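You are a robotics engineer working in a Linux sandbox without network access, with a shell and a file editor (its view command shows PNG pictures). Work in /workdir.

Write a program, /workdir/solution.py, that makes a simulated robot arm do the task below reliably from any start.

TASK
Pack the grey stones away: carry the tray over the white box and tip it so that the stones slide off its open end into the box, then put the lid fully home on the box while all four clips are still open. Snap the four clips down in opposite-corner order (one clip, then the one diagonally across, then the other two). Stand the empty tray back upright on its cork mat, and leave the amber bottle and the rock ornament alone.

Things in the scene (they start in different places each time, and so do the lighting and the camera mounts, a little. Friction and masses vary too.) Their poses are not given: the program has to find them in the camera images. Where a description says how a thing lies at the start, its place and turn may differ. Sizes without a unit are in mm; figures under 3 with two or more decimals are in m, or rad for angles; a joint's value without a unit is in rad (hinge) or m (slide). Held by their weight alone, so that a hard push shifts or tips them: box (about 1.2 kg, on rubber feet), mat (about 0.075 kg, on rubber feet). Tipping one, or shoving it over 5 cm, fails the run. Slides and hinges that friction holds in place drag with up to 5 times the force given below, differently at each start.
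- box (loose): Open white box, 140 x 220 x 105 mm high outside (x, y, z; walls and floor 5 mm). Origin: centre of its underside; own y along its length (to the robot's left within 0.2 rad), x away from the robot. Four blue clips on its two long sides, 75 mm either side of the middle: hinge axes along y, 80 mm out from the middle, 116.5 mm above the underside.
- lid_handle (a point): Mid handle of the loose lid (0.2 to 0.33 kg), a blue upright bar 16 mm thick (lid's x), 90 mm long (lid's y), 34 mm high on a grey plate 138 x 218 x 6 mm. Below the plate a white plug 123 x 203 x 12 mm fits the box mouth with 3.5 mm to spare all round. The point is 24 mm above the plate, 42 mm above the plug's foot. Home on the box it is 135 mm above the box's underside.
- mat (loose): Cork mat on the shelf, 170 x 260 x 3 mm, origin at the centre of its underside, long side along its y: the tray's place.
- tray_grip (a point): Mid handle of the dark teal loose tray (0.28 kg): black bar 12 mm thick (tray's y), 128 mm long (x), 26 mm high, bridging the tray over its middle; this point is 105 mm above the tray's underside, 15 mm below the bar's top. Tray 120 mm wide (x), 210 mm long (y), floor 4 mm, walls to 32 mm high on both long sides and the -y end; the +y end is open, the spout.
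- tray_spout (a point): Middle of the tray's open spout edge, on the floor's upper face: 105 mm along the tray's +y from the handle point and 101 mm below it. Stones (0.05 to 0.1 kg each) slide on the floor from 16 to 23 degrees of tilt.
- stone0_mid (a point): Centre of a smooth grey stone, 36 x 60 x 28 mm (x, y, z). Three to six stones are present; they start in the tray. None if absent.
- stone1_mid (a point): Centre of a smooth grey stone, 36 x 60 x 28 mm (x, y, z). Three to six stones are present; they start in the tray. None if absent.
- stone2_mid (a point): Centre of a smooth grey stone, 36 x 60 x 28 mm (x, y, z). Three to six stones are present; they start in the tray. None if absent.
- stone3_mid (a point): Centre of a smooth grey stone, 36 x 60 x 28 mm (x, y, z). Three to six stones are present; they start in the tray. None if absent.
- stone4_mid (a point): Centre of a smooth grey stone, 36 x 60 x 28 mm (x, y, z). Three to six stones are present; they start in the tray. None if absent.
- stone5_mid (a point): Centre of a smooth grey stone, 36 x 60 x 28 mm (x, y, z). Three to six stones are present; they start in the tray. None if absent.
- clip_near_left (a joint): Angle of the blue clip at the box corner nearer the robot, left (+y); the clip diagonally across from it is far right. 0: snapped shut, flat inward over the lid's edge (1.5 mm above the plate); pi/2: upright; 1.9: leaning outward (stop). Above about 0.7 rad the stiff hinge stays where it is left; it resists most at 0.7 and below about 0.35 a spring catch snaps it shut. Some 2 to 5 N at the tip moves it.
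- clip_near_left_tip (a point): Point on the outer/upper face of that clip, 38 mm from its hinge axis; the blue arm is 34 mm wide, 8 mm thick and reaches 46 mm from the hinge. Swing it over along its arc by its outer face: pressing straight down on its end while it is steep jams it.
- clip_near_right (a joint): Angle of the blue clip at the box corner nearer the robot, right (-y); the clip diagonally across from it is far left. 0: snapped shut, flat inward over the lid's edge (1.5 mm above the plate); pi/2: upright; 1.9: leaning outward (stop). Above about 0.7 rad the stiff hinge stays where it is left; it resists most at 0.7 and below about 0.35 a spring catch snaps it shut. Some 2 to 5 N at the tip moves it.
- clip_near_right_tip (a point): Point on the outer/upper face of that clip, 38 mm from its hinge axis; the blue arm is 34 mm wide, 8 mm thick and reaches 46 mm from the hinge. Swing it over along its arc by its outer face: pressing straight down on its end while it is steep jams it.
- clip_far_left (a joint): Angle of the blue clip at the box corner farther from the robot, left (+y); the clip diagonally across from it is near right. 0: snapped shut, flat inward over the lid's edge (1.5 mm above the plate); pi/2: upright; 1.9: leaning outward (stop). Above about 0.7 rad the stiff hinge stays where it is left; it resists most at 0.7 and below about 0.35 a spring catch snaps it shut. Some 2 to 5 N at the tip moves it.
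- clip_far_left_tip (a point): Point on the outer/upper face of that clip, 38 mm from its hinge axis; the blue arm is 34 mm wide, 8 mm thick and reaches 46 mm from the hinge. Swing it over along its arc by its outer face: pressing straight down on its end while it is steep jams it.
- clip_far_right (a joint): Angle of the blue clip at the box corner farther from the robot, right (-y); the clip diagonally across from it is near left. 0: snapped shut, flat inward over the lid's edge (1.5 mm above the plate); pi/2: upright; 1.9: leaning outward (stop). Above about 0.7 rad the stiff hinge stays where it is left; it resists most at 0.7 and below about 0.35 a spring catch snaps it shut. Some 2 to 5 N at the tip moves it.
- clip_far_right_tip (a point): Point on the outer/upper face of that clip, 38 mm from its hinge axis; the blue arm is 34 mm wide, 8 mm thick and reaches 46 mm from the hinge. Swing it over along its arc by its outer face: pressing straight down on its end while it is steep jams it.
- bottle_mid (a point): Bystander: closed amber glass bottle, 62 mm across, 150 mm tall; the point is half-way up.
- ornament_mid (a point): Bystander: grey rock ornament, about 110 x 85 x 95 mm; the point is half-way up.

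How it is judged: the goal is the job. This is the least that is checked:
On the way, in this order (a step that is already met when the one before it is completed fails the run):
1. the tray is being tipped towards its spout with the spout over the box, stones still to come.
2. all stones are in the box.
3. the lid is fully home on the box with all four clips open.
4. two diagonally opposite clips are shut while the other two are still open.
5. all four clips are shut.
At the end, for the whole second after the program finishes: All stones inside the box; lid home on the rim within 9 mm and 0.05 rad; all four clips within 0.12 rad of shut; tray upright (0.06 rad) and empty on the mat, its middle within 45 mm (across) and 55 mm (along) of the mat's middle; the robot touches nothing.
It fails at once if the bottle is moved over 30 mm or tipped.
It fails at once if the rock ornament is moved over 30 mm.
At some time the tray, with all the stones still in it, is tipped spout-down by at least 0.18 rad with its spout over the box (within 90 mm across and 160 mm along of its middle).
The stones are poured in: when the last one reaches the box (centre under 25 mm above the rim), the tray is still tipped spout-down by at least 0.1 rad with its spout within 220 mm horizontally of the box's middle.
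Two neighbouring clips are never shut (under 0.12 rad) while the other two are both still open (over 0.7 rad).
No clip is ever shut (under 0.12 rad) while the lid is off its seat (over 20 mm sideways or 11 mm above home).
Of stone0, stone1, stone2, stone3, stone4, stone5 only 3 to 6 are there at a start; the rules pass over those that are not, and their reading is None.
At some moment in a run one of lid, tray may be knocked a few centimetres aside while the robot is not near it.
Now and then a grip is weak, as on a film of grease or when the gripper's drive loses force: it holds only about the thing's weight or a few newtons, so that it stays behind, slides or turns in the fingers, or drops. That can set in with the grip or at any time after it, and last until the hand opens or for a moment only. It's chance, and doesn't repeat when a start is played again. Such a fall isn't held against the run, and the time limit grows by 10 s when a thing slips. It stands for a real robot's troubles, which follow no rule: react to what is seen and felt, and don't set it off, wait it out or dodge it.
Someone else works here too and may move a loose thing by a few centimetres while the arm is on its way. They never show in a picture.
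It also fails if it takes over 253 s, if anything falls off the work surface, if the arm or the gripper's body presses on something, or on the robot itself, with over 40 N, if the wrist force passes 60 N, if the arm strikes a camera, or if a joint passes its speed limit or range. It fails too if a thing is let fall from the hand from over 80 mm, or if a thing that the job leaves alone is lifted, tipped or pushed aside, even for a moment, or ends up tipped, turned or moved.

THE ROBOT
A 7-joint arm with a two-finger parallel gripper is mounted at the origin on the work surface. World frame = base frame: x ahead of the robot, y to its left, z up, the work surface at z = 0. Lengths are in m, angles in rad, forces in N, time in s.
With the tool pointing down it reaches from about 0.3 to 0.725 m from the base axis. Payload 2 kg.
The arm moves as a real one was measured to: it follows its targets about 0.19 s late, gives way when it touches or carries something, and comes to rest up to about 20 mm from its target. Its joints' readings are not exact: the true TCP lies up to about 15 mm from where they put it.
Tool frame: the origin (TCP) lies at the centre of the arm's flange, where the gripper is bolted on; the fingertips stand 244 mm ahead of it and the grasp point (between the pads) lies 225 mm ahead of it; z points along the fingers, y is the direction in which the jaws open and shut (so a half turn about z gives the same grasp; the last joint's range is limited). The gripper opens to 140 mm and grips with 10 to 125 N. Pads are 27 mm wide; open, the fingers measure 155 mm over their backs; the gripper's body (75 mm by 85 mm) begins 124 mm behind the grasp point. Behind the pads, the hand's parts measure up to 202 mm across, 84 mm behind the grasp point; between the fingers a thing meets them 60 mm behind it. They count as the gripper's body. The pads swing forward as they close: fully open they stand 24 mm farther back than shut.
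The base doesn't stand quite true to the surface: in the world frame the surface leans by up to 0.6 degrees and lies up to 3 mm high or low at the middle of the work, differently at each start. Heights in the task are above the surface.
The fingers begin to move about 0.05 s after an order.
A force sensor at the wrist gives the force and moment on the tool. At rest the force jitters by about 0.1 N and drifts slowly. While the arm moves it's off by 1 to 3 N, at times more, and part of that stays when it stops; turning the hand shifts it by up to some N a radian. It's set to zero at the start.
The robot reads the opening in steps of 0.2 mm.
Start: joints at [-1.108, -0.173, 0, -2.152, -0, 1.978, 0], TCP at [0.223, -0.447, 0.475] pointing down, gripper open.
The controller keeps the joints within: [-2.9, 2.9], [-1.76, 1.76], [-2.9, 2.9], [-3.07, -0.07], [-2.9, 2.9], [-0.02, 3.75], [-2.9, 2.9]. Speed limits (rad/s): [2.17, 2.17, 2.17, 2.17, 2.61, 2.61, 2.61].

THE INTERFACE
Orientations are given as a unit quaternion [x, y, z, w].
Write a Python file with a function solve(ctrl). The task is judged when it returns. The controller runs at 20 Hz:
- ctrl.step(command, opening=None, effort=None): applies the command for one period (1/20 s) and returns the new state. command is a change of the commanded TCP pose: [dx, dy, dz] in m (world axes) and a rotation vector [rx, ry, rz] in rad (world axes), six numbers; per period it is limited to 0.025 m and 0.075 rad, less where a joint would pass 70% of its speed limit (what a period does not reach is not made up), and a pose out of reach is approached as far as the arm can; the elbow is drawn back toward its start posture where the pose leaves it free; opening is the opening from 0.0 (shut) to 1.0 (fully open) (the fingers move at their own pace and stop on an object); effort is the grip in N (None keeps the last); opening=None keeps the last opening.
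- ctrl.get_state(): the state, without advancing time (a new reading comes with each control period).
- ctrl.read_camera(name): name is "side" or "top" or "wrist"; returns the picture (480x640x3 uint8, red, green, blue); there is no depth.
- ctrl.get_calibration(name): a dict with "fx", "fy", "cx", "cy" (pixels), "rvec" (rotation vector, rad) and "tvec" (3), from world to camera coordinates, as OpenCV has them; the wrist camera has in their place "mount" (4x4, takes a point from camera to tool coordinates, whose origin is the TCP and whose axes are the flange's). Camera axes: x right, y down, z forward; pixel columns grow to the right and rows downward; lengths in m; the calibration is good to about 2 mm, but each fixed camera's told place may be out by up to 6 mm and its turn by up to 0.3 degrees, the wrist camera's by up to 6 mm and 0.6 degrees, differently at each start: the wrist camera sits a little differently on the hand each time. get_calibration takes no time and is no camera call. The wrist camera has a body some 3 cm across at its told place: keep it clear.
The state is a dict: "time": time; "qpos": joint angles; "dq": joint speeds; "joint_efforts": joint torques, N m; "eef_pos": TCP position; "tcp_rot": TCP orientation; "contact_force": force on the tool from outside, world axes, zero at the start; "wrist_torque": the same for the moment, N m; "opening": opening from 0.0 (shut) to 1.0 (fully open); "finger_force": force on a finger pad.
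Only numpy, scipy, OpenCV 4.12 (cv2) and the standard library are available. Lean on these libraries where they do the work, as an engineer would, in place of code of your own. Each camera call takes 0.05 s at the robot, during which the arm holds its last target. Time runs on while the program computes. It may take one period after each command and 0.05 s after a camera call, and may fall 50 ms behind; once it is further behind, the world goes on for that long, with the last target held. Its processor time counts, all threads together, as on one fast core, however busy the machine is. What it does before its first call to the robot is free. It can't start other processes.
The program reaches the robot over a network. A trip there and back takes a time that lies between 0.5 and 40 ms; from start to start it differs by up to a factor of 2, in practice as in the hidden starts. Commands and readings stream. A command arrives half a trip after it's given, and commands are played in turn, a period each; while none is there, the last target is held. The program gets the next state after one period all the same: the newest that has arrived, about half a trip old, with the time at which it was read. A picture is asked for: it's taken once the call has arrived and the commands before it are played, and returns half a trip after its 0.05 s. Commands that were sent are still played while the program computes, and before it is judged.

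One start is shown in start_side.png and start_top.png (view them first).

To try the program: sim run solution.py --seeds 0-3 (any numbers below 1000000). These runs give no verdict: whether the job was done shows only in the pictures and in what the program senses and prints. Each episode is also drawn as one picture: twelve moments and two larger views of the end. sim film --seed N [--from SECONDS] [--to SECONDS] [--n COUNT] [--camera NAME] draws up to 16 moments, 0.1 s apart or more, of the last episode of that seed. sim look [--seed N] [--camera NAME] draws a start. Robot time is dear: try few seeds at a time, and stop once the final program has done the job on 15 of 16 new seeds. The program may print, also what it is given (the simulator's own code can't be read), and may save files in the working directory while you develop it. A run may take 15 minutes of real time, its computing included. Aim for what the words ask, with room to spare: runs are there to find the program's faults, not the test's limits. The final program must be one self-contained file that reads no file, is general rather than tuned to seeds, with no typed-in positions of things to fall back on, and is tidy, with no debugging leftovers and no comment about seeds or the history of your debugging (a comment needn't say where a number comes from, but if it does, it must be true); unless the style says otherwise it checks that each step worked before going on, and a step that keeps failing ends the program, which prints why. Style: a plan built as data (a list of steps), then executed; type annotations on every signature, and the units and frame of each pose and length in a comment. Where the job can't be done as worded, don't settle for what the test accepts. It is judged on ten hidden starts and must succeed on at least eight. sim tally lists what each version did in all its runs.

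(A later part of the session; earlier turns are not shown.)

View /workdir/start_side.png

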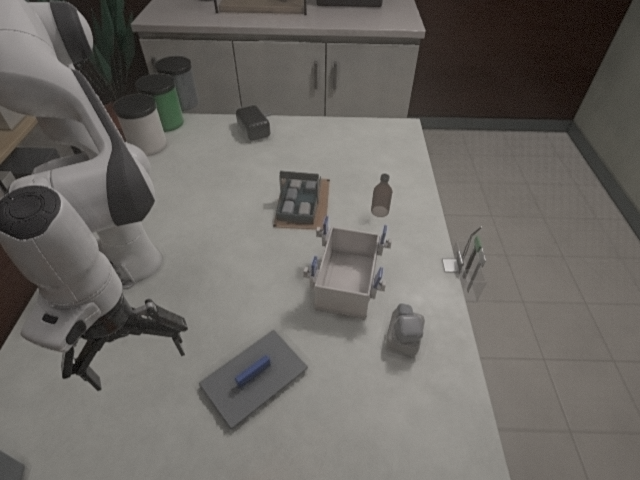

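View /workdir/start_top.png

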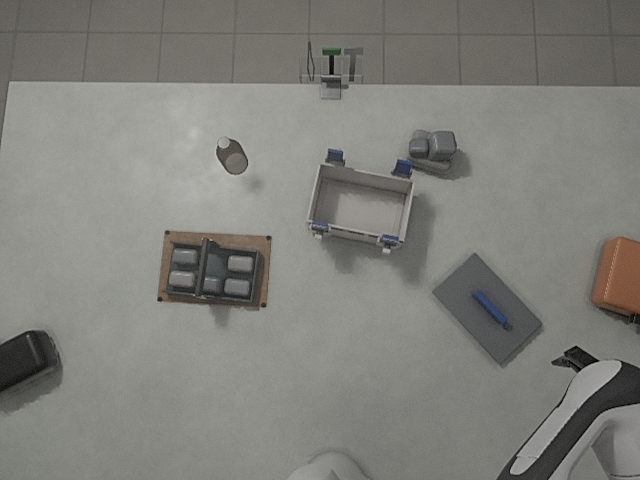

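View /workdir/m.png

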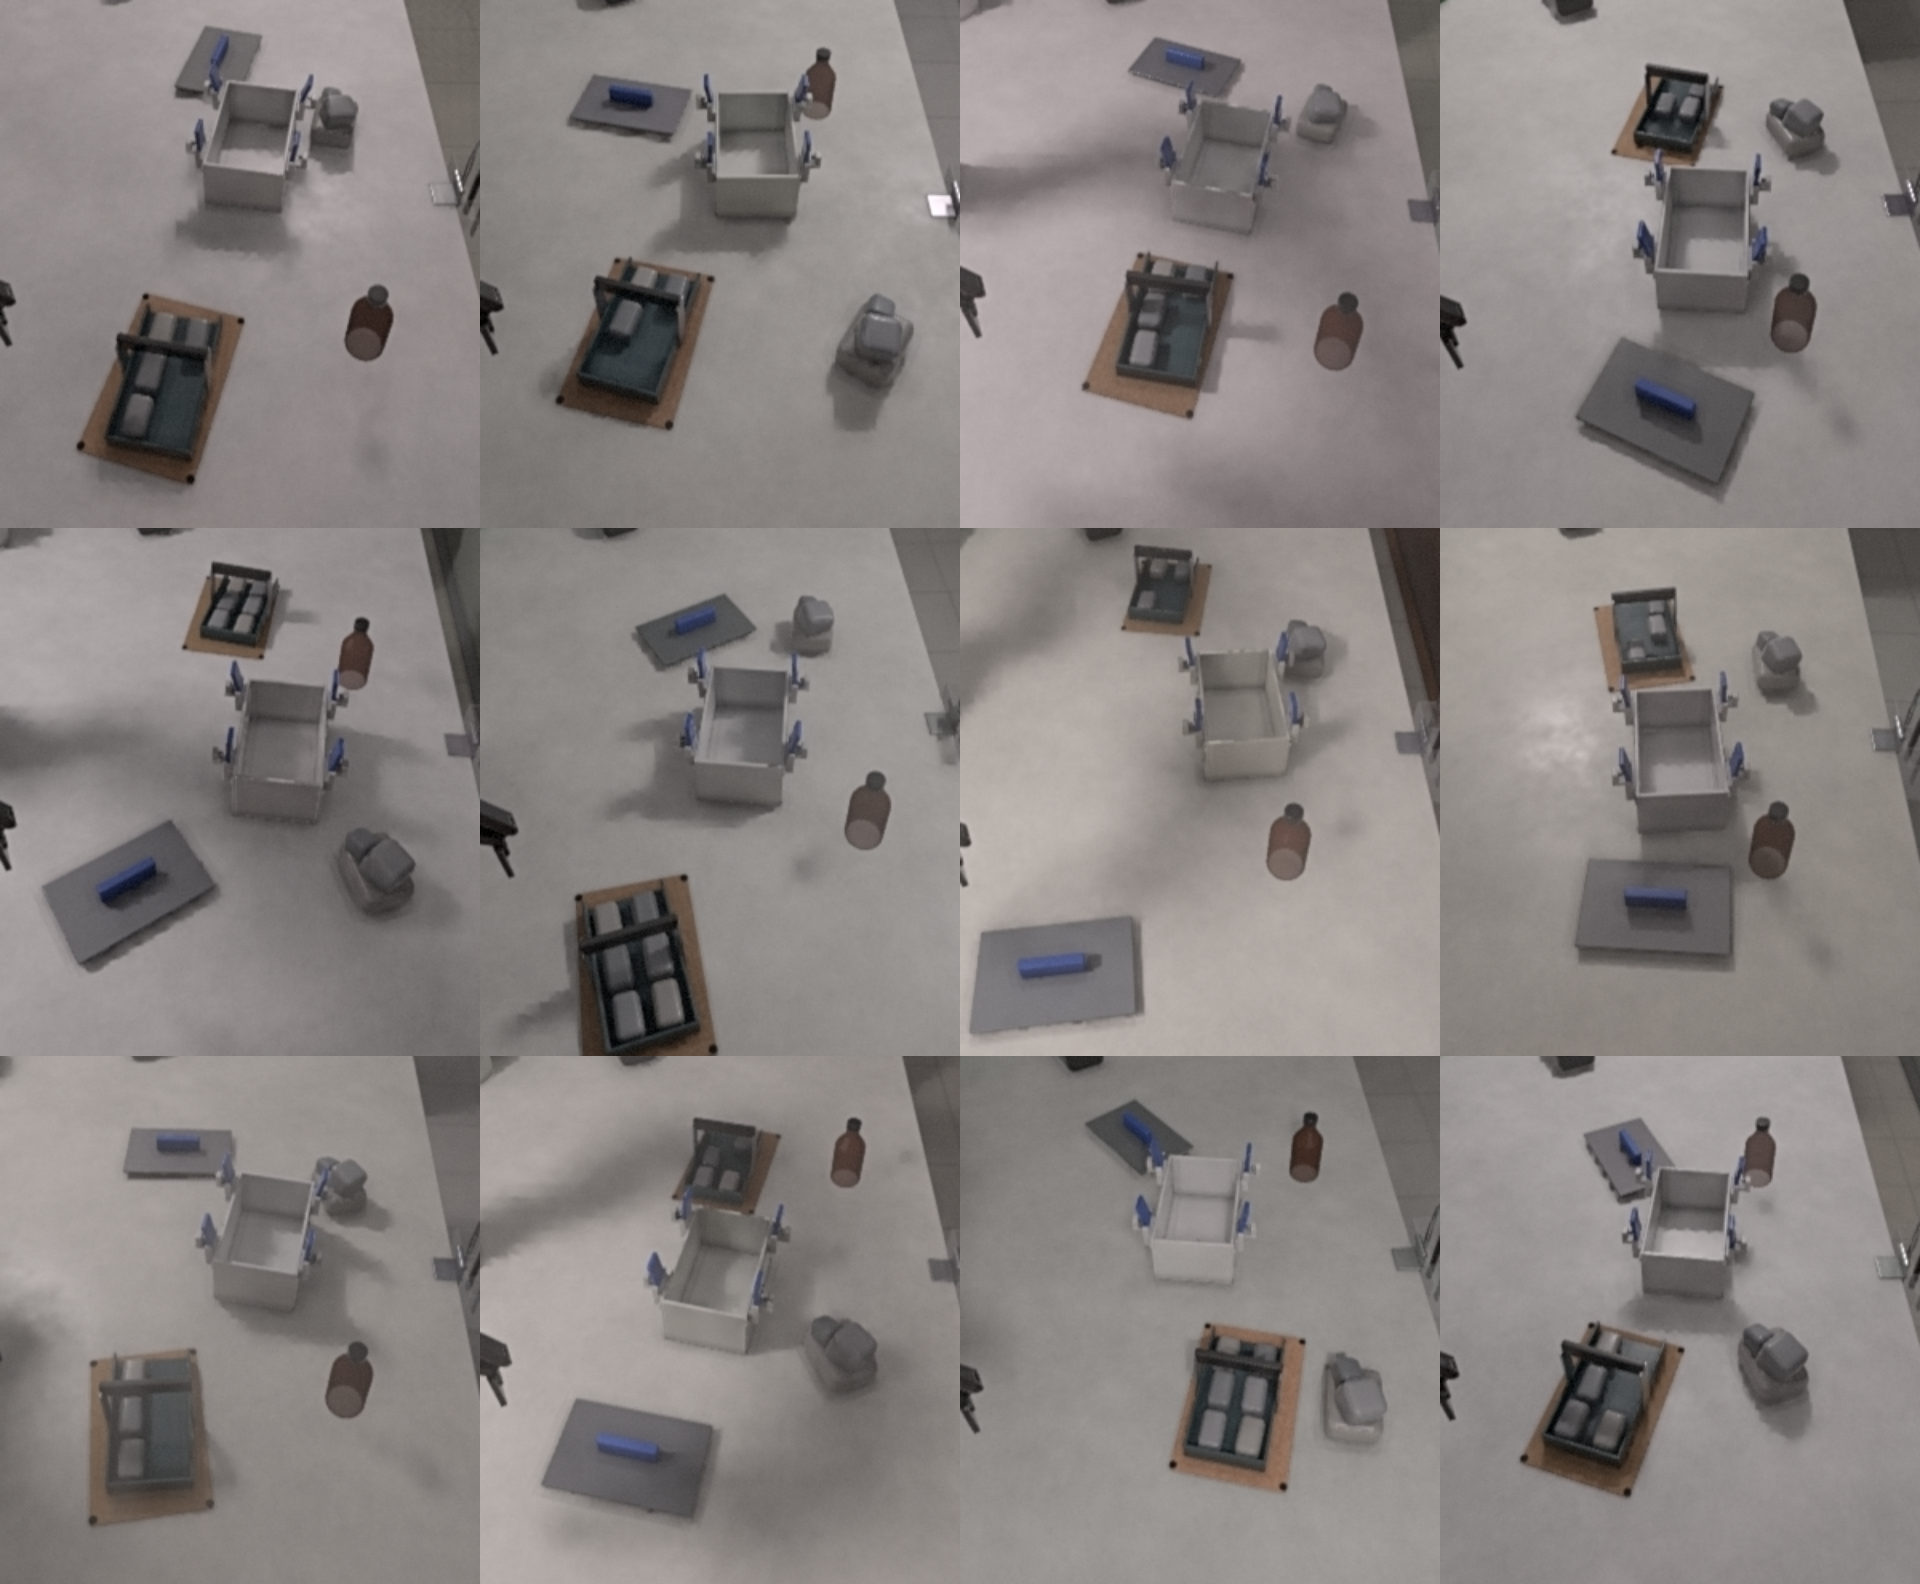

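```bash
cd /workdir; mkdir -p src; cat > src/1_vision.py <<'E'
"""Pour the stones from the tray into the box, put the tray back, fit the lid, snap the clips.

Conventions, unless a comment says otherwise: lengths are in m, angles in rad, forces in N and
times in s. A pose is a 4x4 matrix that takes points from a thing's own frame to the world (base)
frame. The "hand" frame has the tool's axes and its origin at the grasp point.

Things are found by fitting the outlines of block models to the pictures: roughly in the fixed
cameras, then from close by in the wrist camera, where the error of the joint readings cancels.
The job itself is the list PLAN at the end of the file.
"""
from __future__ import annotations

import itertools
from collections import deque
from functools import partial
from typing import Any, Callable, NamedTuple, Sequence

import cv2
import numpy as np
from scipy.optimize import least_squares
from scipy.spatial.transform import Rotation, Slerp

Array = np.ndarray

# ---------------------------------------------------------------------------------- dimensions

# Gripper: m, along the tool's z from the flange.
GRASP_DEPTH = 0.225
TIP_DEPTH_SHUT = 0.244
TIP_DEPTH_OPEN = 0.220
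FULL_GAP = 0.140  # m between the open pads, along the tool's y
PAD_WIDTH = 0.027  # m along the tool's x

# Box: m, box frame (origin in the middle of the underside).
RIM_HEIGHT = 0.105
HINGE = (0.080, 0.075, 0.1165)  # middle of the far left clip's hinge
CLIP_SIDES = {"near left": (-1, 1), "far right": (1, -1),
              "near right": (-1, -1), "far left": (1, 1)}  # signs of x and y
CLIP_NAMES = list(CLIP_SIDES)

# Lid: m, lid frame (origin in the middle of the plug's foot).
PLUG_HEIGHT = 0.012
PLATE_TOP = 0.018

# Tray: m, tray frame (origin in the middle of the underside).
SPOUT = (0.0, 0.105, 0.004)
MAT_THICKNESS = 0.003  # m


class StepFailed(Exception):
    """A step did not have the result it should have had."""


# ------------------------------------------------------------------------------------ geometry

def shift(x: float = 0.0, y: float = 0.0, z: float = 0.0) -> Array:
    """Pure translation (m)."""
    pose = np.eye(4)
    pose[:3, 3] = x, y, z
    return pose


def turn(x: float = 0.0, y: float = 0.0, z: float = 0.0) -> Array:
    """Pure rotation by a rotation vector (rad)."""
    pose = np.eye(4)
    pose[:3, :3] = cv2.Rodrigues(np.array([x, y, z], float))[0]
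    return pose


def nudged(pose: Array, change: Sequence[float]) -> Array:
    """The pose moved (3 numbers, m) and turned about its origin (3 numbers, rad), world axes."""
    result = turn(*change[3:6]) @ pose
    result[:3, 3] = pose[:3, 3] + change[:3]
    return result


def difference(to: Array, start: Array) -> Array:
    """The change (m, rad; world axes) with which nudged() takes one pose to the other."""
    rotation = Rotation.from_matrix(to[:3, :3] @ start[:3, :3].T)
    return np.r_[to[:3, 3] - start[:3, 3], rotation.as_rotvec()]


def transform(pose: Array, points: Array) -> Array:
    """Points (..., 3; m) taken from the pose's own frame to its parent frame."""
    return points @ pose[:3, :3].T + pose[:3, 3]


def yaw_of(pose: Array) -> float:
    """Heading (rad) of the pose's x axis about the parent frame's z."""
    return float(np.arctan2(pose[1, 0], pose[0, 0]))


def tilt_of(pose: Array) -> float:
    """Angle (rad) between the pose's z axis and the parent frame's."""
    return float(np.arccos(np.clip(pose[2, 2], -1.0, 1.0)))


def upright(pose: Array) -> Array:
    """The pose without its tilt."""
    return shift(*pose[:3, 3]) @ turn(z=yaw_of(pose))


def tip_depth(gap: float) -> float:
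    """How far (m, tool z) the fingertips stand ahead of the flange with the pads gap (m) apart."""
    return TIP_DEPTH_SHUT - (TIP_DEPTH_SHUT - TIP_DEPTH_OPEN) * (gap / FULL_GAP) ** 2.4


# -------------------------------------------------------------------------------------- models

# Weights of red, green and blue that score a surface higher than what lies around it.
COLOURS = {"blue": (-1.0, 0.0, 1.0), "dark": (-0.33, -0.34, -0.33), "teal": (-1.2, 0.6, 0.0),
           "cork": (1.0, 0.0, -1.0), "white": (0.7, 0.7, 0.7)}


class Block(NamedTuple):
    """A cuboid part of a thing."""
    frame: Array  # pose of its centre in the thing's frame
    half: Array  # m, half sizes along its own axes
    colour: str | None  # key of COLOURS; None if it only hides what is behind it


class Thing(NamedTuple):
    """A model and where it is believed to be."""
    name: str
    model: Callable[[Array], list[Block]]  # hinge angles -> blocks
    pose: Array  # world frame
    angles: Array = np.zeros(0)  # rad; the box's clips in the order of CLIP_NAMES
    support: float = 0.0  # share of the visible outline that the pictures confirmed

    def blocks(self) -> list[Block]:
        """The blocks with their poses in the world frame."""
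        return [part._replace(frame=self.pose @ part.frame) for part in self.model(self.angles)]


def block(centre: Sequence[float], size: Sequence[float], colour: str | None) -> Block:
    """Block along the thing's axes; centre and full size in m, thing's frame."""
    return Block(shift(*centre), np.array(size) / 2, colour)


def clip_frame(name: str, angle: float) -> Array:
    """Pose of a clip in the box frame: origin on the hinge, x along the arm, z its outer face."""
    side_x, side_y = CLIP_SIDES[name]
    inward = turn(z=np.pi if side_x > 0 else 0.0)
    return shift(side_x * HINGE[0], side_y * HINGE[1], HINGE[2]) @ inward @ turn(y=-angle)


def clip_block(name: str, angle: float) -> Block:
    """The blue arm of a clip at an angle (rad), box frame."""
    return Block(clip_frame(name, angle) @ shift(x=0.021), np.array([0.025, 0.017, 0.004]), "blue")


def box_model(angles: Array) -> list[Block]:
    """Clips, walls and the bright upper faces of the walls (m, box frame)."""
    parts = [clip_block(name, angle) for name, angle in zip(CLIP_NAMES, angles)]
    for side in (-1, 1):
        for centre, size in (((side * 0.0675, 0.0), (0.005, 0.220)),
                             ((0.0, side * 0.1075), (0.130, 0.005))):
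            parts.append(block((*centre, RIM_HEIGHT), (*size, 0.0), "white"))
            parts.append(block((*centre, 0.052), (*size, 0.104), None))
    return parts


def lid_model(_angles: Array) -> list[Block]:
    """Plate and handle (m, lid frame)."""
    return [block((0, 0, 0.015), (0.138, 0.218, 0.006), "dark"),
            block((0, 0, 0.035), (0.016, 0.090, 0.034), "blue")]


def tray_model(_angles: Array) -> list[Block]:
    """Floor, end wall, handle, side walls and the handle's posts (m, tray frame)."""
    parts = [block((0, 0, 0.002), (0.120, 0.210, 0.004), "teal"),
             block((0, -0.103, 0.016), (0.120, 0.004, 0.032), "teal"),
             block((0, 0, 0.107), (0.128, 0.012, 0.026), "teal")]
    for side in (-1, 1):
        parts.append(block((side * 0.058, 0, 0.016), (0.004, 0.210, 0.032), "teal"))
        parts.append(block((side * 0.062, 0, 0.060), (0.004, 0.028, 0.110), None))
    return parts


def mat_model(_angles: Array) -> list[Block]:
    """The cork sheet (m, mat frame)."""
    return [block((0, 0, MAT_THICKNESS / 2), (0.170, 0.260, MAT_THICKNESS), "cork")]


def open_pads_model(_angles: Array) -> list[Block]:
    """The front ends of the two open fingers, and the rest of them (m, tool frame)."""
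    parts = []
    for side in (-1, 1):
        y = side * (FULL_GAP / 2 + 0.0035)
        parts.append(block((0, y, TIP_DEPTH_OPEN - 0.010), (PAD_WIDTH, 0.007, 0.020), "dark"))
        parts.append(block((0, y, TIP_DEPTH_OPEN - 0.040), (PAD_WIDTH, 0.007, 0.040), None))
    return parts


# -------------------------------------------------------------------------------------- vision

class View:
    """A picture with its camera, and a mask of the pixels that the gripper leaves free."""

    def __init__(self, picture: Array, calibration: dict[str, Any], pose: Array) -> None:
        exposure = 160.0 / np.percentile(picture[::8, ::8], 75, axis=(0, 1))
        self.image = cv2.GaussianBlur(picture * exposure.astype(np.float32), (0, 0), 0.7)
        self.focal = np.array([calibration["fx"], calibration["fy"]])  # pixels
        self.centre = np.array([calibration["cx"], calibration["cy"]])  # pixels
        self.pose = pose  # of the camera, world frame
        self.free = np.zeros(picture.shape[:2], np.uint8)
        self.free[4:-4, 4:-4] = 1

    def project(self, points: Array) -> Array:
        """Pixels (..., 2) of points (..., 3; m, world frame)."""
        local = (points - self.pose[:3, 3]) @ self.pose[:3, :3]
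        return local[..., :2] / np.maximum(local[..., 2:], 0.01) * self.focal + self.centre

    def rays(self, pixels: Array) -> Array:
        """Unit directions (world axes) of the lines of sight through pixels (N, 2)."""
        rays = np.c_[(pixels - self.centre) / self.focal, np.ones(len(pixels))]
        return rays @ self.pose[:3, :3].T / np.linalg.norm(rays, axis=1, keepdims=True)

    def on_plane(self, pixels: Array, height: float) -> Array:
        """Points (m, world frame) seen at pixels (N, 2), given that their z is height (m)."""
        rays = self.rays(pixels)
        return self.pose[:3, 3] + rays * (height - self.pose[2, 3]) / rays[:, 2:]

    def channel(self, colour: str) -> Array:
        """How much each pixel looks like one of COLOURS."""
        return cv2.transform(self.image, np.array([COLOURS[colour]]))

    def mask_gripper(self, tool: Array, gap: float) -> None:
        """Mark the gripper's pixels; tool: flange pose, world frame; gap: m between the pads."""
        inner, tip = gap / 2, tip_depth(gap)
        # Each piece joins two rectangles: (half width in x, least y, most y, z), m, tool frame.
        pieces = [((0.015, inner, inner + 0.009, tip), (0.015, inner, inner + 0.014, tip - 0.07)),
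                  ((0.020, inner - 0.004, inner + 0.036, tip - 0.062), (0.022, 0.0, 0.075, 0.075)),
                  ((0.030, 0.0, 0.045, 0.101), (0.040, 0.0, 0.075, 0.060))]
        for side, piece in itertools.product((-1, 1), pieces):
            corners = np.array([(sign * half, side * y, z) for half, low, high, z in piece
                                for sign in (-1, 1) for y in (low, high)])
            hull = cv2.convexHull(self.project(transform(tool, corners)).astype(np.int32))
            cv2.fillConvexPoly(self.free, hull, 0)
            cv2.polylines(self.free, [hull], True, 0, 7)


def sample(image: Array, pixels: Array) -> Array:
    """Image values at pixels (N, M, 2); zero outside the image."""
    return cv2.remap(image, pixels.astype(np.float32), None, cv2.INTER_LINEAR)


def hit_distance(part: Block, origin: Array, rays: Array) -> Array:
    """Distance (m) along each unit ray from origin (world frame) to the block; inf on a miss."""
    start = (origin - part.frame[:3, 3]) @ part.frame[:3, :3]
    local = rays @ part.frame[:3, :3] + 1e-12
    low, high = (-part.half - start) / local, (part.half - start) / local
    enter, leave = np.minimum(low, high).max(axis=1), np.maximum(low, high).min(axis=1)
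    return np.where((enter <= leave) & (enter > 0), enter, np.inf)


class Outline(NamedTuple):
    """Points along the visible outline of a thing in one view."""
    owner: Array  # index of the block each point lies on
    local: Array  # m, that block's frame
    points: Array  # m, world frame
    normals: Array  # outward unit vectors in the picture
    colours: Array  # keys of COLOURS


def silhouette(part: Block, eye: Array, spacing: float) -> tuple[Array, Array]:
    """Points spacing (m) apart on the edges that bound a block seen from eye (m, world frame),
    and the edges' directions, both in the block's frame."""
    eye = (eye - part.frame[:3, 3]) @ part.frame[:3, :3]
    points, directions = [np.zeros((0, 3))], [np.zeros((0, 3))]
    for along, sign_a, sign_b in itertools.product(range(3), (-1, 1), (-1, 1)):
        a, b = (along + 1) % 3, (along + 2) % 3
        count = int(round(2 * part.half[along] / spacing))
        if count and (sign_a * eye[a] > part.half[a]) != (sign_b * eye[b] > part.half[b]):
            edge = np.empty((count, 3))
            edge[:, along] = (2 * np.arange(count) + 1) / count - 1
            edge[:, a], edge[:, b] = sign_a, sign_b
            points.append(edge * part.half)
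            directions.append(np.tile(np.eye(3)[along], (count, 1)))
    return np.vstack(points), np.vstack(directions)


def outline(parts: list[Block], view: View, screens: list[Block], spacing: float) -> Outline:
    """Outline of the coloured parts, a point every spacing (m), without the stretches that are
    hidden by a part, a screen or the gripper, or that border on a part of the same colour."""
    eye = view.pose[:3, 3]
    rows = []
    for index, part in enumerate(parts):
        if part.colour is not None:
            local, directions = silhouette(part, eye, spacing)
            points = transform(part.frame, local)
            pixels = view.project(points)
            along = view.project(transform(part.frame, local + 1e-4 * directions)) - pixels
            normals = along[:, ::-1] * (1, -1) / (np.linalg.norm(along, axis=1)[:, None] + 1e-12)
            outward = np.sum(normals * (pixels - view.project(part.frame[:3, 3])), axis=1)
            rows.append((np.full(len(local), index), local, points,
                         normals * np.sign(outward)[:, None], np.full(len(local), part.colour)))
    edge = Outline(*map(np.concatenate, zip(*rows)))
    pixels = view.project(edge.points)
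    reach = np.linalg.norm(edge.points - eye, axis=1) - 0.002
    on_edge, beside = view.rays(pixels), view.rays(pixels + 1.5 * edge.normals)
    keep = sample(view.free, pixels[None])[0] > 0
    for part in parts + screens:
        keep &= hit_distance(part, eye, on_edge) > reach
    for part in parts:
        if part.colour is not None:
            keep &= (edge.colours != part.colour) | np.isinf(hit_distance(part, eye, beside))
    return Outline(*(field[keep] for field in edge))


def slope_images(view: View, colours: Sequence[str], near: Array) -> dict[str, Array]:
    """Gradients of colour channels, blurred by 3 mm at the point near (m, world frame), and
    scaled so that a clear edge reaches 1."""
    blur = 0.003 * view.focal[0] / np.linalg.norm(near - view.pose[:3, 3])  # pixels
    slopes = {}
    for colour in set(colours):
        smooth = cv2.GaussianBlur(view.channel(colour), (0, 0), blur)
        slopes[colour] = cv2.merge([cv2.Sobel(smooth, -1, dx, 1 - dx, scale=(blur + 1) / 128)
                                    for dx in (1, 0)])
    return slopes


def edge_score(edge: Outline, pixels: Array, slopes: dict[str, Array]) -> Array:
    """Summed evidence for each of M placings (pixels: M, N, 2) of an outline of N points."""
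    score = np.zeros(len(pixels))
    for colour, slope in slopes.items():
        own = edge.colours == colour
        if own.any():
            fall = -np.einsum("mnk,nk->mn", sample(slope, pixels[:, own]), edge.normals[own])
            score += np.tanh(fall).sum(axis=1)
    return score


def search(thing: Thing, views: list[View], screens: list[Block], span: float,
           yaw_span: float) -> Thing:
    """Best pose on a grid within span (m, world x and y) and yaw_span (rad) of the thing's."""
    steps = 0.005 * np.arange(-round(span / 0.005), round(span / 0.005) + 1)
    moves = np.array([(x, y, 0.0) for x in steps for y in steps])
    yaws = 0.05 * np.arange(-round(yaw_span / 0.05), round(yaw_span / 0.05) + 1)
    scores = np.zeros((len(yaws), len(moves)))
    origin = thing.pose[:3, 3]
    for view in views:
        edge = outline(thing.blocks(), view, screens, 0.012)
        slopes = slope_images(view, edge.colours, origin)
        for row, yaw in zip(scores, yaws):
            points = transform(turn(z=yaw), edge.points - origin) + origin
            row += edge_score(edge, view.project(points + moves[:, None]), slopes)
    best_yaw, best_move = np.unravel_index(scores.argmax(), scores.shape)
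    return thing._replace(pose=nudged(thing.pose, np.r_[moves[best_move], 0, 0, yaws[best_yaw]]))


def match_edges(edge: Outline, view: View, reach: int) -> tuple[Array, Array]:
    """Offset (pixels, along the normal) from each outline point to the best edge in the picture
    within reach (pixels), and whether there is one."""
    if len(edge.points) == 0:
        return np.zeros(0), np.zeros(0, bool)
    offsets = np.arange(-reach - 2, reach + 3)
    lines = view.project(edge.points)[:, None] + offsets[:, None] * edge.normals[:, None]
    weights = np.array([COLOURS[colour] for colour in edge.colours])
    profile = np.einsum("nmk,nk->nm", sample(view.image, lines), weights)
    fall = (profile[:, :-2] - profile[:, 2:]) / 2
    before, here, after = fall[:, :-2], fall[:, 1:-1], fall[:, 2:]
    peak = (here >= before) & (here > after) & (here > 3.0) & (sample(view.free, lines)[:, 2:-2] > 0)
    merit = peak * here * np.exp(-0.5 * (offsets[2:-2] / reach) ** 2)
    best = np.arange(len(merit)), merit.argmax(axis=1)
    bend = np.minimum(before[best] - 2 * here[best] + after[best], -1e-6)
    return best[1] - reach + 0.5 * (before[best] - after[best]) / bend, peak[best]


def refine(thing: Thing, views: list[View], screens: list[Block],
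           doubt: Sequence[float]) -> Thing:
    """Fit pose and hinge angles to the edges in the pictures. doubt: the standard deviations of
    the pose that the thing comes with (m, rad; world axes)."""
    spread = np.r_[doubt, np.full(len(thing.angles), 0.2)]

    def changed(values: Array) -> Thing:
        return thing._replace(pose=nudged(thing.pose, values), angles=thing.angles + values[6:])

    def residuals(values: Array, matches: list[tuple[View, Outline, Array]]) -> Array:
        frames = np.array([part.frame for part in changed(values).blocks()])
        errors = []
        for view, edge, targets in matches:
            own = frames[edge.owner]
            points = np.einsum("nij,nj->ni", own[:, :3, :3], edge.local) + own[:, :3, 3]
            errors.append(np.sum((view.project(points) - targets) * edge.normals, axis=1))
        miss = np.concatenate(errors)  # pixels; Cauchy loss for these, but not for the prior
        return np.r_[0.7 * np.sign(miss) * np.sqrt(np.log1p(miss ** 2)), values / spread]

    values, support = np.zeros(len(spread)), 0.0
    for reach in (7, 4, 2, 2):
        matches, seen, confirmed = [], 0, 0
        for view in views:
            edge = outline(changed(values).blocks(), view, screens, 0.004)
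            offset, found = match_edges(edge, view, reach)
            targets = view.project(edge.points) + offset[:, None] * edge.normals
            matches.append((view, Outline(*(field[found] for field in edge)), targets[found]))
            seen += len(found)
            confirmed += np.sum(found & (np.abs(offset) < 2.0))
        support = confirmed / max(seen, 20)
        values = least_squares(residuals, values, args=(matches,), x_scale=spread,
                               max_nfev=8, ftol=1e-3).x
    return changed(values)._replace(support=float(support))


def read_clips(box: Thing, views: list[View], screens: list[Block]) -> Thing:
    """The box with the clip angles, out of their whole range, that fit the pictures best."""
    candidates = np.arange(0.0, 1.95, 0.1)  # rad
    scores = np.zeros((len(CLIP_NAMES), len(candidates)))
    for view in views:
        slopes = slope_images(view, ["blue"], box.pose[:3, 3])
        for (row, name), (column, angle) in itertools.product(enumerate(CLIP_NAMES),
                                                              enumerate(candidates)):
            part = clip_block(name, angle)
            edge = outline([part._replace(frame=box.pose @ part.frame)], view, screens, 0.004)
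            evidence = edge_score(edge, view.project(edge.points)[None], slopes)[0]
            scores[row, column] += evidence / (len(edge.points) + 10)
    return box._replace(angles=candidates[scores.argmax(axis=1)])


def blobs(view: View, colour: str, height: float) -> list[Array]:
    """Middles (m, world frame) of the patches of a colour within the arm's reach, taking them to
    lie at z = height (m)."""
    mask = (cv2.GaussianBlur(view.channel(colour), (0, 0), 1.0) > 20).astype(np.uint8)
    mask = cv2.morphologyEx(mask, cv2.MORPH_CLOSE, np.ones((5, 5), np.uint8))
    contours, _ = cv2.findContours(mask, cv2.RETR_EXTERNAL, cv2.CHAIN_APPROX_SIMPLE)
    pixels = [cv2.minAreaRect(contour)[0] for contour in contours if cv2.contourArea(contour) > 20]
    points = view.on_plane(np.reshape(pixels, (-1, 2)), height)
    return [point for point in points if 0.25 < np.hypot(point[0], point[1]) < 0.85]


# Standard deviations of a pose before a fit: x, y, z (m) and turns about them (rad), world axes.
ON_SURFACE = (0.03, 0.03, 0.002, 0.003, 0.003, 0.2)
NEAR_HAND = (0.03, 0.03, 0.02, 0.008, 0.008, 0.2)
IN_HAND = (0.01, 0.01, 0.01, 0.05, 0.05, 0.05)


def find_anywhere(thing: Thing, top: View, places: list[Array], span: float,
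                  yaw_span: float) -> Thing:
    """Best fit in the top view within span (m) of any of the places (m, world frame) and within
    yaw_span (rad) of the world's axes."""
    fits = []
    for place in places:
        guess = thing._replace(pose=shift(place[0], place[1], thing.pose[2, 3]))
        fits.append(refine(search(guess, [top], [], span, yaw_span), [top], [], ON_SURFACE))
    if not fits:
        raise StepFailed(f"nothing in the top view has the colour of the {thing.name}")
    return fits[int(np.argmax([fit.support for fit in fits]))]


def survey_scene(top: View) -> dict[str, Thing]:
    """Find lid, box, mat and tray, all standing on the surface, in the top view."""
    lid = find_anywhere(Thing("lid", lid_model, shift()), top, blobs(top, "blue", 0.04),
                        0.01, np.pi / 2)
    clips = [place for place in blobs(top, "blue", 0.14)
             if np.linalg.norm(place[:2] - lid.pose[:2, 3]) > 0.08]
    box = find_anywhere(Thing("box", box_model, shift(), np.full(4, 1.75)), top,
                        [np.mean(clips, axis=0)] if clips else [], 0.05, 0.3)
    mat = find_anywhere(Thing("mat", mat_model, shift()), top, blobs(top, "cork", 0.0),
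                        0.04, np.pi / 2)
    tray = Thing("tray", tray_model, mat.pose @ shift(z=MAT_THICKNESS))
    tray = refine(search(tray, [top], [], 0.06, 0.4), [top], [], ON_SURFACE)
    return {thing.name: thing for thing in (lid, box, mat, tray)}
E
cat > dv.py <<'E'
import pickle,cv2,numpy as np,time,glob,types,sys
np.set_printoptions(precision=4,suppress=True,linewidth=200)
exec(''.join(open(f).read() for f in sorted(glob.glob('src/*.py'))))
def fixed(img,c): return View(img,c,np.linalg.inv(shift(*c['tvec'])@turn(*c['rvec'])))
def tool(s): return shift(*s['eef_pos'])@turn(*Rotation.from_quat(s['tcp_rot']).as_rotvec())
def draw(view,things,screens=[],k=2):
    im=np.clip(view.image,0,255).astype(np.uint8)[...,::-1].copy(); im[view.free==0,2]=np.minimum(im[view.free==0,2],200)+40
    im=cv2.resize(im,None,fx=k,fy=k,interpolation=cv2.INTER_CUBIC)
    for t in things:
        e=outline(t.blocks(),view,screens,.004);o,f=match_edges(e,view,2)
        for p,ok in zip(view.project(e.points),f&(abs(o)<2)): cv2.circle(im,tuple(int(x) for x in np.round((p+.5)*k-.5)),1,(0,255,0) if ok else (0,0,255),-1)
    return im
def desc(t): return f"{t.name} {np.round(t.pose[:3,3]*1e3,1)} yaw {yaw_of(t.pose):.3f} n {np.round(t.pose[:2,2],3)} {np.round(t.angles,2)} s={t.support:.2f}"
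def grid(ims,n):
    ims=ims+[np.zeros_like(ims[0])]*(-len(ims)%n); cv2.imwrite('m.png',np.vstack([np.hstack(ims[i:i+n]) for i in range(0,len(ims),n)]))
E
cat > a2.py <<'E'
from dv import *
ims=[]
for i in range(14):
    d=pickle.load(open(f'data/s{i}.pkl','rb'));t=time.process_time()
    top=fixed(d['img']['top'],d['cal']['top']);side=fixed(d['img']['side'],d['cal']['side']);T=survey_scene(top)
    print(i,round(time.process_time()-t,2));[print('  ',desc(x)) for x in T.values()]
    tr=T['tray'];print('   flip',[round(refine(search(tr._replace(pose=tr.pose@turn(z=a)),[v],[],.015,0),[v],[],ON_SURFACE).support,2) for v in(top,side) for a in (0,np.pi)])
    w=View(d['img']['wrist'],d['cal']['wrist'],d['cal']['wrist']['mount'])
    p=Thing('pads',open_pads_model,shift());p=refine(search(p,[w],[],.01,0),[w],[],(.005,.005,.005,.002,.002,.01));print('  ',desc(p))
    ims.append(draw(top,T.values())[240:800,160:1120])
grid(ims[6:14],2)
E
python3 a2.py
```

View /workdir/m.png

```text
0 0.58
   lid [619.9 362.8   2.3] yaw -1.006 n [-0.001 -0.001] [] s=0.79
   box [606.   55.7   1.1] yaw -0.194 n [ 0.    -0.001] [1.78 1.63 1.57 1.54] s=0.90
   mat [ 518.5 -224.3   -0.6] yaw 0.137 n [ 0. -0.] [] s=0.90
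   tray [ 503.5 -218.8    0.1] yaw 0.245 n [ 0.    -0.001] [] s=0.83
   flip [0.85, 0.85, 0.88, 0.85]
   pads [ 4.8 -2.4 -3.1] yaw -0.001 n [-0. -0.] [] s=0.87
1 0.57
   lid [571.4 264.7   2.4] yaw -0.291 n [-0.001 -0.001] [] s=0.75
   box [539.7  -8.1  -2.4] yaw 0.181 n [ 0.001 -0.001] [1.49 1.51 1.76 1.55] s=0.94
   mat [ 412.1 -321.1   -0.9] yaw -0.057 n [ 0. -0.] [] s=0.74
   tray [ 425.3 -327.3    1.1] yaw -0.135 n [-0.001 -0.001] [] s=0.89
   flip [0.9, 0.79, 0.89, 0.78]
   pads [ 3.5  2.5 -3.1] yaw -0.004 n [-0.  0.] [] s=0.89
2 0.52
   lid [509.1 369.5   1.8] yaw -0.260 n [-0. -0.] [] s=0.78
   box [584.9  94.    1.7] yaw -0.162 n [-0.    -0.001] [1.8  1.68 1.6  1.84] s=0.95
   mat [ 466.8 -738.1   -1.3] yaw -0.293 n [0.001 0.   ] [] s=0.89
   tray [ 404.4 -787.6    1.8] yaw -0.277 n [0.001 0.   ] [] s=0.45
   flip [0.45, 0.37, 0.0, 0.0]
   pads [ 6.5 -2.4 -1.4] yaw 0.015 n [-0. -0.] [] s=0.87
3 0.47
   lid [349.7 263.3   2.1] yaw 1.369 n [-0.    -0.001] [] s=0.69
   box [595.3  94.3  -0.4] yaw 0.031 n [0. 0.] [1.77 1.57 1.57 1.78] s=0.85
   mat [ 420.3 -252.9   -1.5] yaw -0.207 n [ 0.    -0.001] [] s=0.87
   tray [ 420.4 -245.3    1.5] yaw -0.242 n [ 0.001 -0.001] [] s=0.86
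   flip [0.86, 0.92, 0.96, 0.98]
   pads [ 1.3 -1.1 -3.9] yaw -0.001 n [-0. -0.] [] s=0.87
4 0.52
   lid [458.1 397.6   0.6] yaw 1.228 n [-0.001 -0.001] [] s=0.87
   box [561.7  61.4  -1.2] yaw -0.173 n [ 0.001 -0.   ] [1.64 1.62 1.79 1.56] s=0.88
   mat [ 452.8 -738.6    0.2] yaw -0.263 n [-0.  0.] [] s=0.89
   tray [ 390.9 -788.9    3.2] yaw -0.285 n [-0.  0.] [] s=0.50
   flip [0.5, 0.41, 0.0, 0.0]
   pads [ 0.2 -1.3  2.8] yaw -0.005 n [0. 0.] [] s=0.87
5 0.45
   lid [ 512.7 -351.9    1. ] yaw 1.123 n [-0.     0.001] [] s=0.81
   box [576.7 -83.7  -2.1] yaw -0.094 n [ 0.    -0.002] [1.57 1.79 1.82 1.59] s=0.94
   mat [ 453.4 -733.9   -0.3] yaw -0.287 n [-0.  0.] [] s=0.82
   tray [ 393.7 -783.3    2.7] yaw -0.281 n [-0.  0.] [] s=0.48
   flip [0.48, 0.42, 0.0, 0.0]
   pads [-3.5 -2.9  0.6] yaw -0.001 n [-0.  0.] [] s=0.74
6 0.5
   lid [ 388.6 -308.9    2.8] yaw -0.922 n [-0.     0.001] [] s=0.84
   box [605.5 -55.7   0.2] yaw -0.046 n [0. 0.] [1.82 1.79 1.46 1.58] s=0.92
   mat [ 459.9 -743.6    0.2] yaw -0.265 n [-0.  0.] [] s=0.90
   tray [ 399.3 -794.4    3.2] yaw -0.268 n [-0.  0.] [] s=0.48
   flip [0.48, 0.4, 0.0, 0.0]
   pads [ 1.9 -3.  -5.7] yaw -0.003 n [-0.  0.] [] s=0.89
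7 0.65
   lid [473.  280.8   3.5] yaw -1.046 n [-0.    -0.001] [] s=0.94
   box [571.5 -40.6  -0.4] yaw -0.108 n [ 0. -0.] [1.61 1.75 1.59 1.5 ] s=0.88
   mat [ 419.1 -422.2   -2.6] yaw 0.196 n [ 0.    -0.001] [] s=0.88
   tray [ 413.8 -422.1   -0.6] yaw 0.286 n [ 0.001 -0.002] [] s=0.94
   flip [0.95, 0.68, 0.8, 0.84]
   pads [ 2.9  0.  -3.5] yaw 0.010 n [-0. -0.] [] s=0.87
8 0.63
   lid [ 364.  -423.7    1.1] yaw -1.416 n [-0.     0.001] [] s=0.56
   box [619.1  33.1  -0.5] yaw 0.112 n [0. 0.] [1.7  1.51 1.76 1.68] s=0.84
   mat [ 458.5 -743.    -0.6] yaw -0.279 n [0. 0.] [] s=0.91
   tray [ 395.3 -794.4    2.4] yaw -0.293 n [0. 0.] [] s=0.52
   flip [0.52, 0.44, 0.0, 0.0]
   pads [ 1.4  0.1 -3.4] yaw -0.006 n [0. 0.] [] s=0.82
9 0.62
   lid [ 688.2 -162.4    0.4] yaw -0.086 n [0. 0.] [] s=0.32
   box [566.3 -76.9  -1.1] yaw 0.108 n [ 0.001 -0.   ] [1.72 1.75 1.76 1.56] s=0.97
   mat [ 466.2 -738.3   -0.8] yaw -0.289 n [0. 0.] [] s=0.89
   tray [ 404.2 -788.1    2.3] yaw -0.273 n [0. 0.] [] s=0.46
   flip [0.46, 0.38, 0.0, 0.0]
   pads [ 1.1 -3.9 -2.8] yaw 0.003 n [-0. -0.] [] s=0.87
10 0.56
   lid [408.4 290.9   0.9] yaw 1.606 n [-0.    -0.001] [] s=0.61
   box [598.5  23.8  -1.2] yaw -0.146 n [ 0.001 -0.001] [1.76 1.65 1.78 1.74] s=0.93
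   mat [ 435.3 -321.6   -1.3] yaw 0.199 n [ 0.    -0.001] [] s=0.89
   tray [ 442.8 -309.8    1. ] yaw 0.130 n [ 0.    -0.002] [] s=0.91
   flip [0.92, 0.81, 0.85, 0.81]
   pads [3.5 2.6 1.1] yaw -0.010 n [-0.  0.] [] s=0.87
11 0.63
   lid [ 406.7 -361.2    2.7] yaw 1.412 n [-0.     0.001] [] s=0.88
   box [519.3 -58.5  -1.9] yaw -0.190 n [0. 0.] [1.72 1.59 1.79 1.68] s=0.83
   mat [ 454.1 -738.8    0.3] yaw -0.269 n [-0.001  0.   ] [] s=0.87
   tray [ 502.7 -711.4    3.3] yaw -0.296 n [-0.001  0.   ] [] s=0.54
   flip [0.54, 0.63, 0.0, 0.0]
   pads [ 5.3 -4.  -0.3] yaw -0.001 n [0. 0.] [] s=0.79
12 0.56
   lid [424.  383.3   3.4] yaw 0.660 n [-0.001 -0.002] [] s=0.96
   box [553.8  92.6  -0.4] yaw -0.131 n [-0.001  0.   ] [1.84 1.76 1.84 1.64] s=0.98
   mat [ 612.7 -251.5   -0.8] yaw -0.235 n [ 0. -0.] [] s=0.89
   tray [ 602.6 -249.9    0.8] yaw -0.244 n [ 0.    -0.001] [] s=0.95
   flip [0.94, 0.96, 0.95, 0.85]
   pads [-0.3 -0.5 -5.2] yaw 0.003 n [-0. -0.] [] s=0.87
13 0.47
   lid [447.2 313.1   0.2] yaw 0.448 n [-0.001 -0.   ] [] s=0.55
   box [566.6  64.7   0.2] yaw -0.100 n [-0.    -0.001] [1.55 1.55 1.63 1.7 ] s=0.95
   mat [ 464.5 -738.    -1. ] yaw -0.284 n [0. 0.] [] s=0.89
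   tray [ 409.6 -768.     2. ] yaw -0.242 n [0. 0.] [] s=0.36
   flip [0.46, 0.39, 0.0, 0.0]
   pads [ 1.2 -4.7 -4.1] yaw 0.003 n [-0. -0.] [] s=1.00
```

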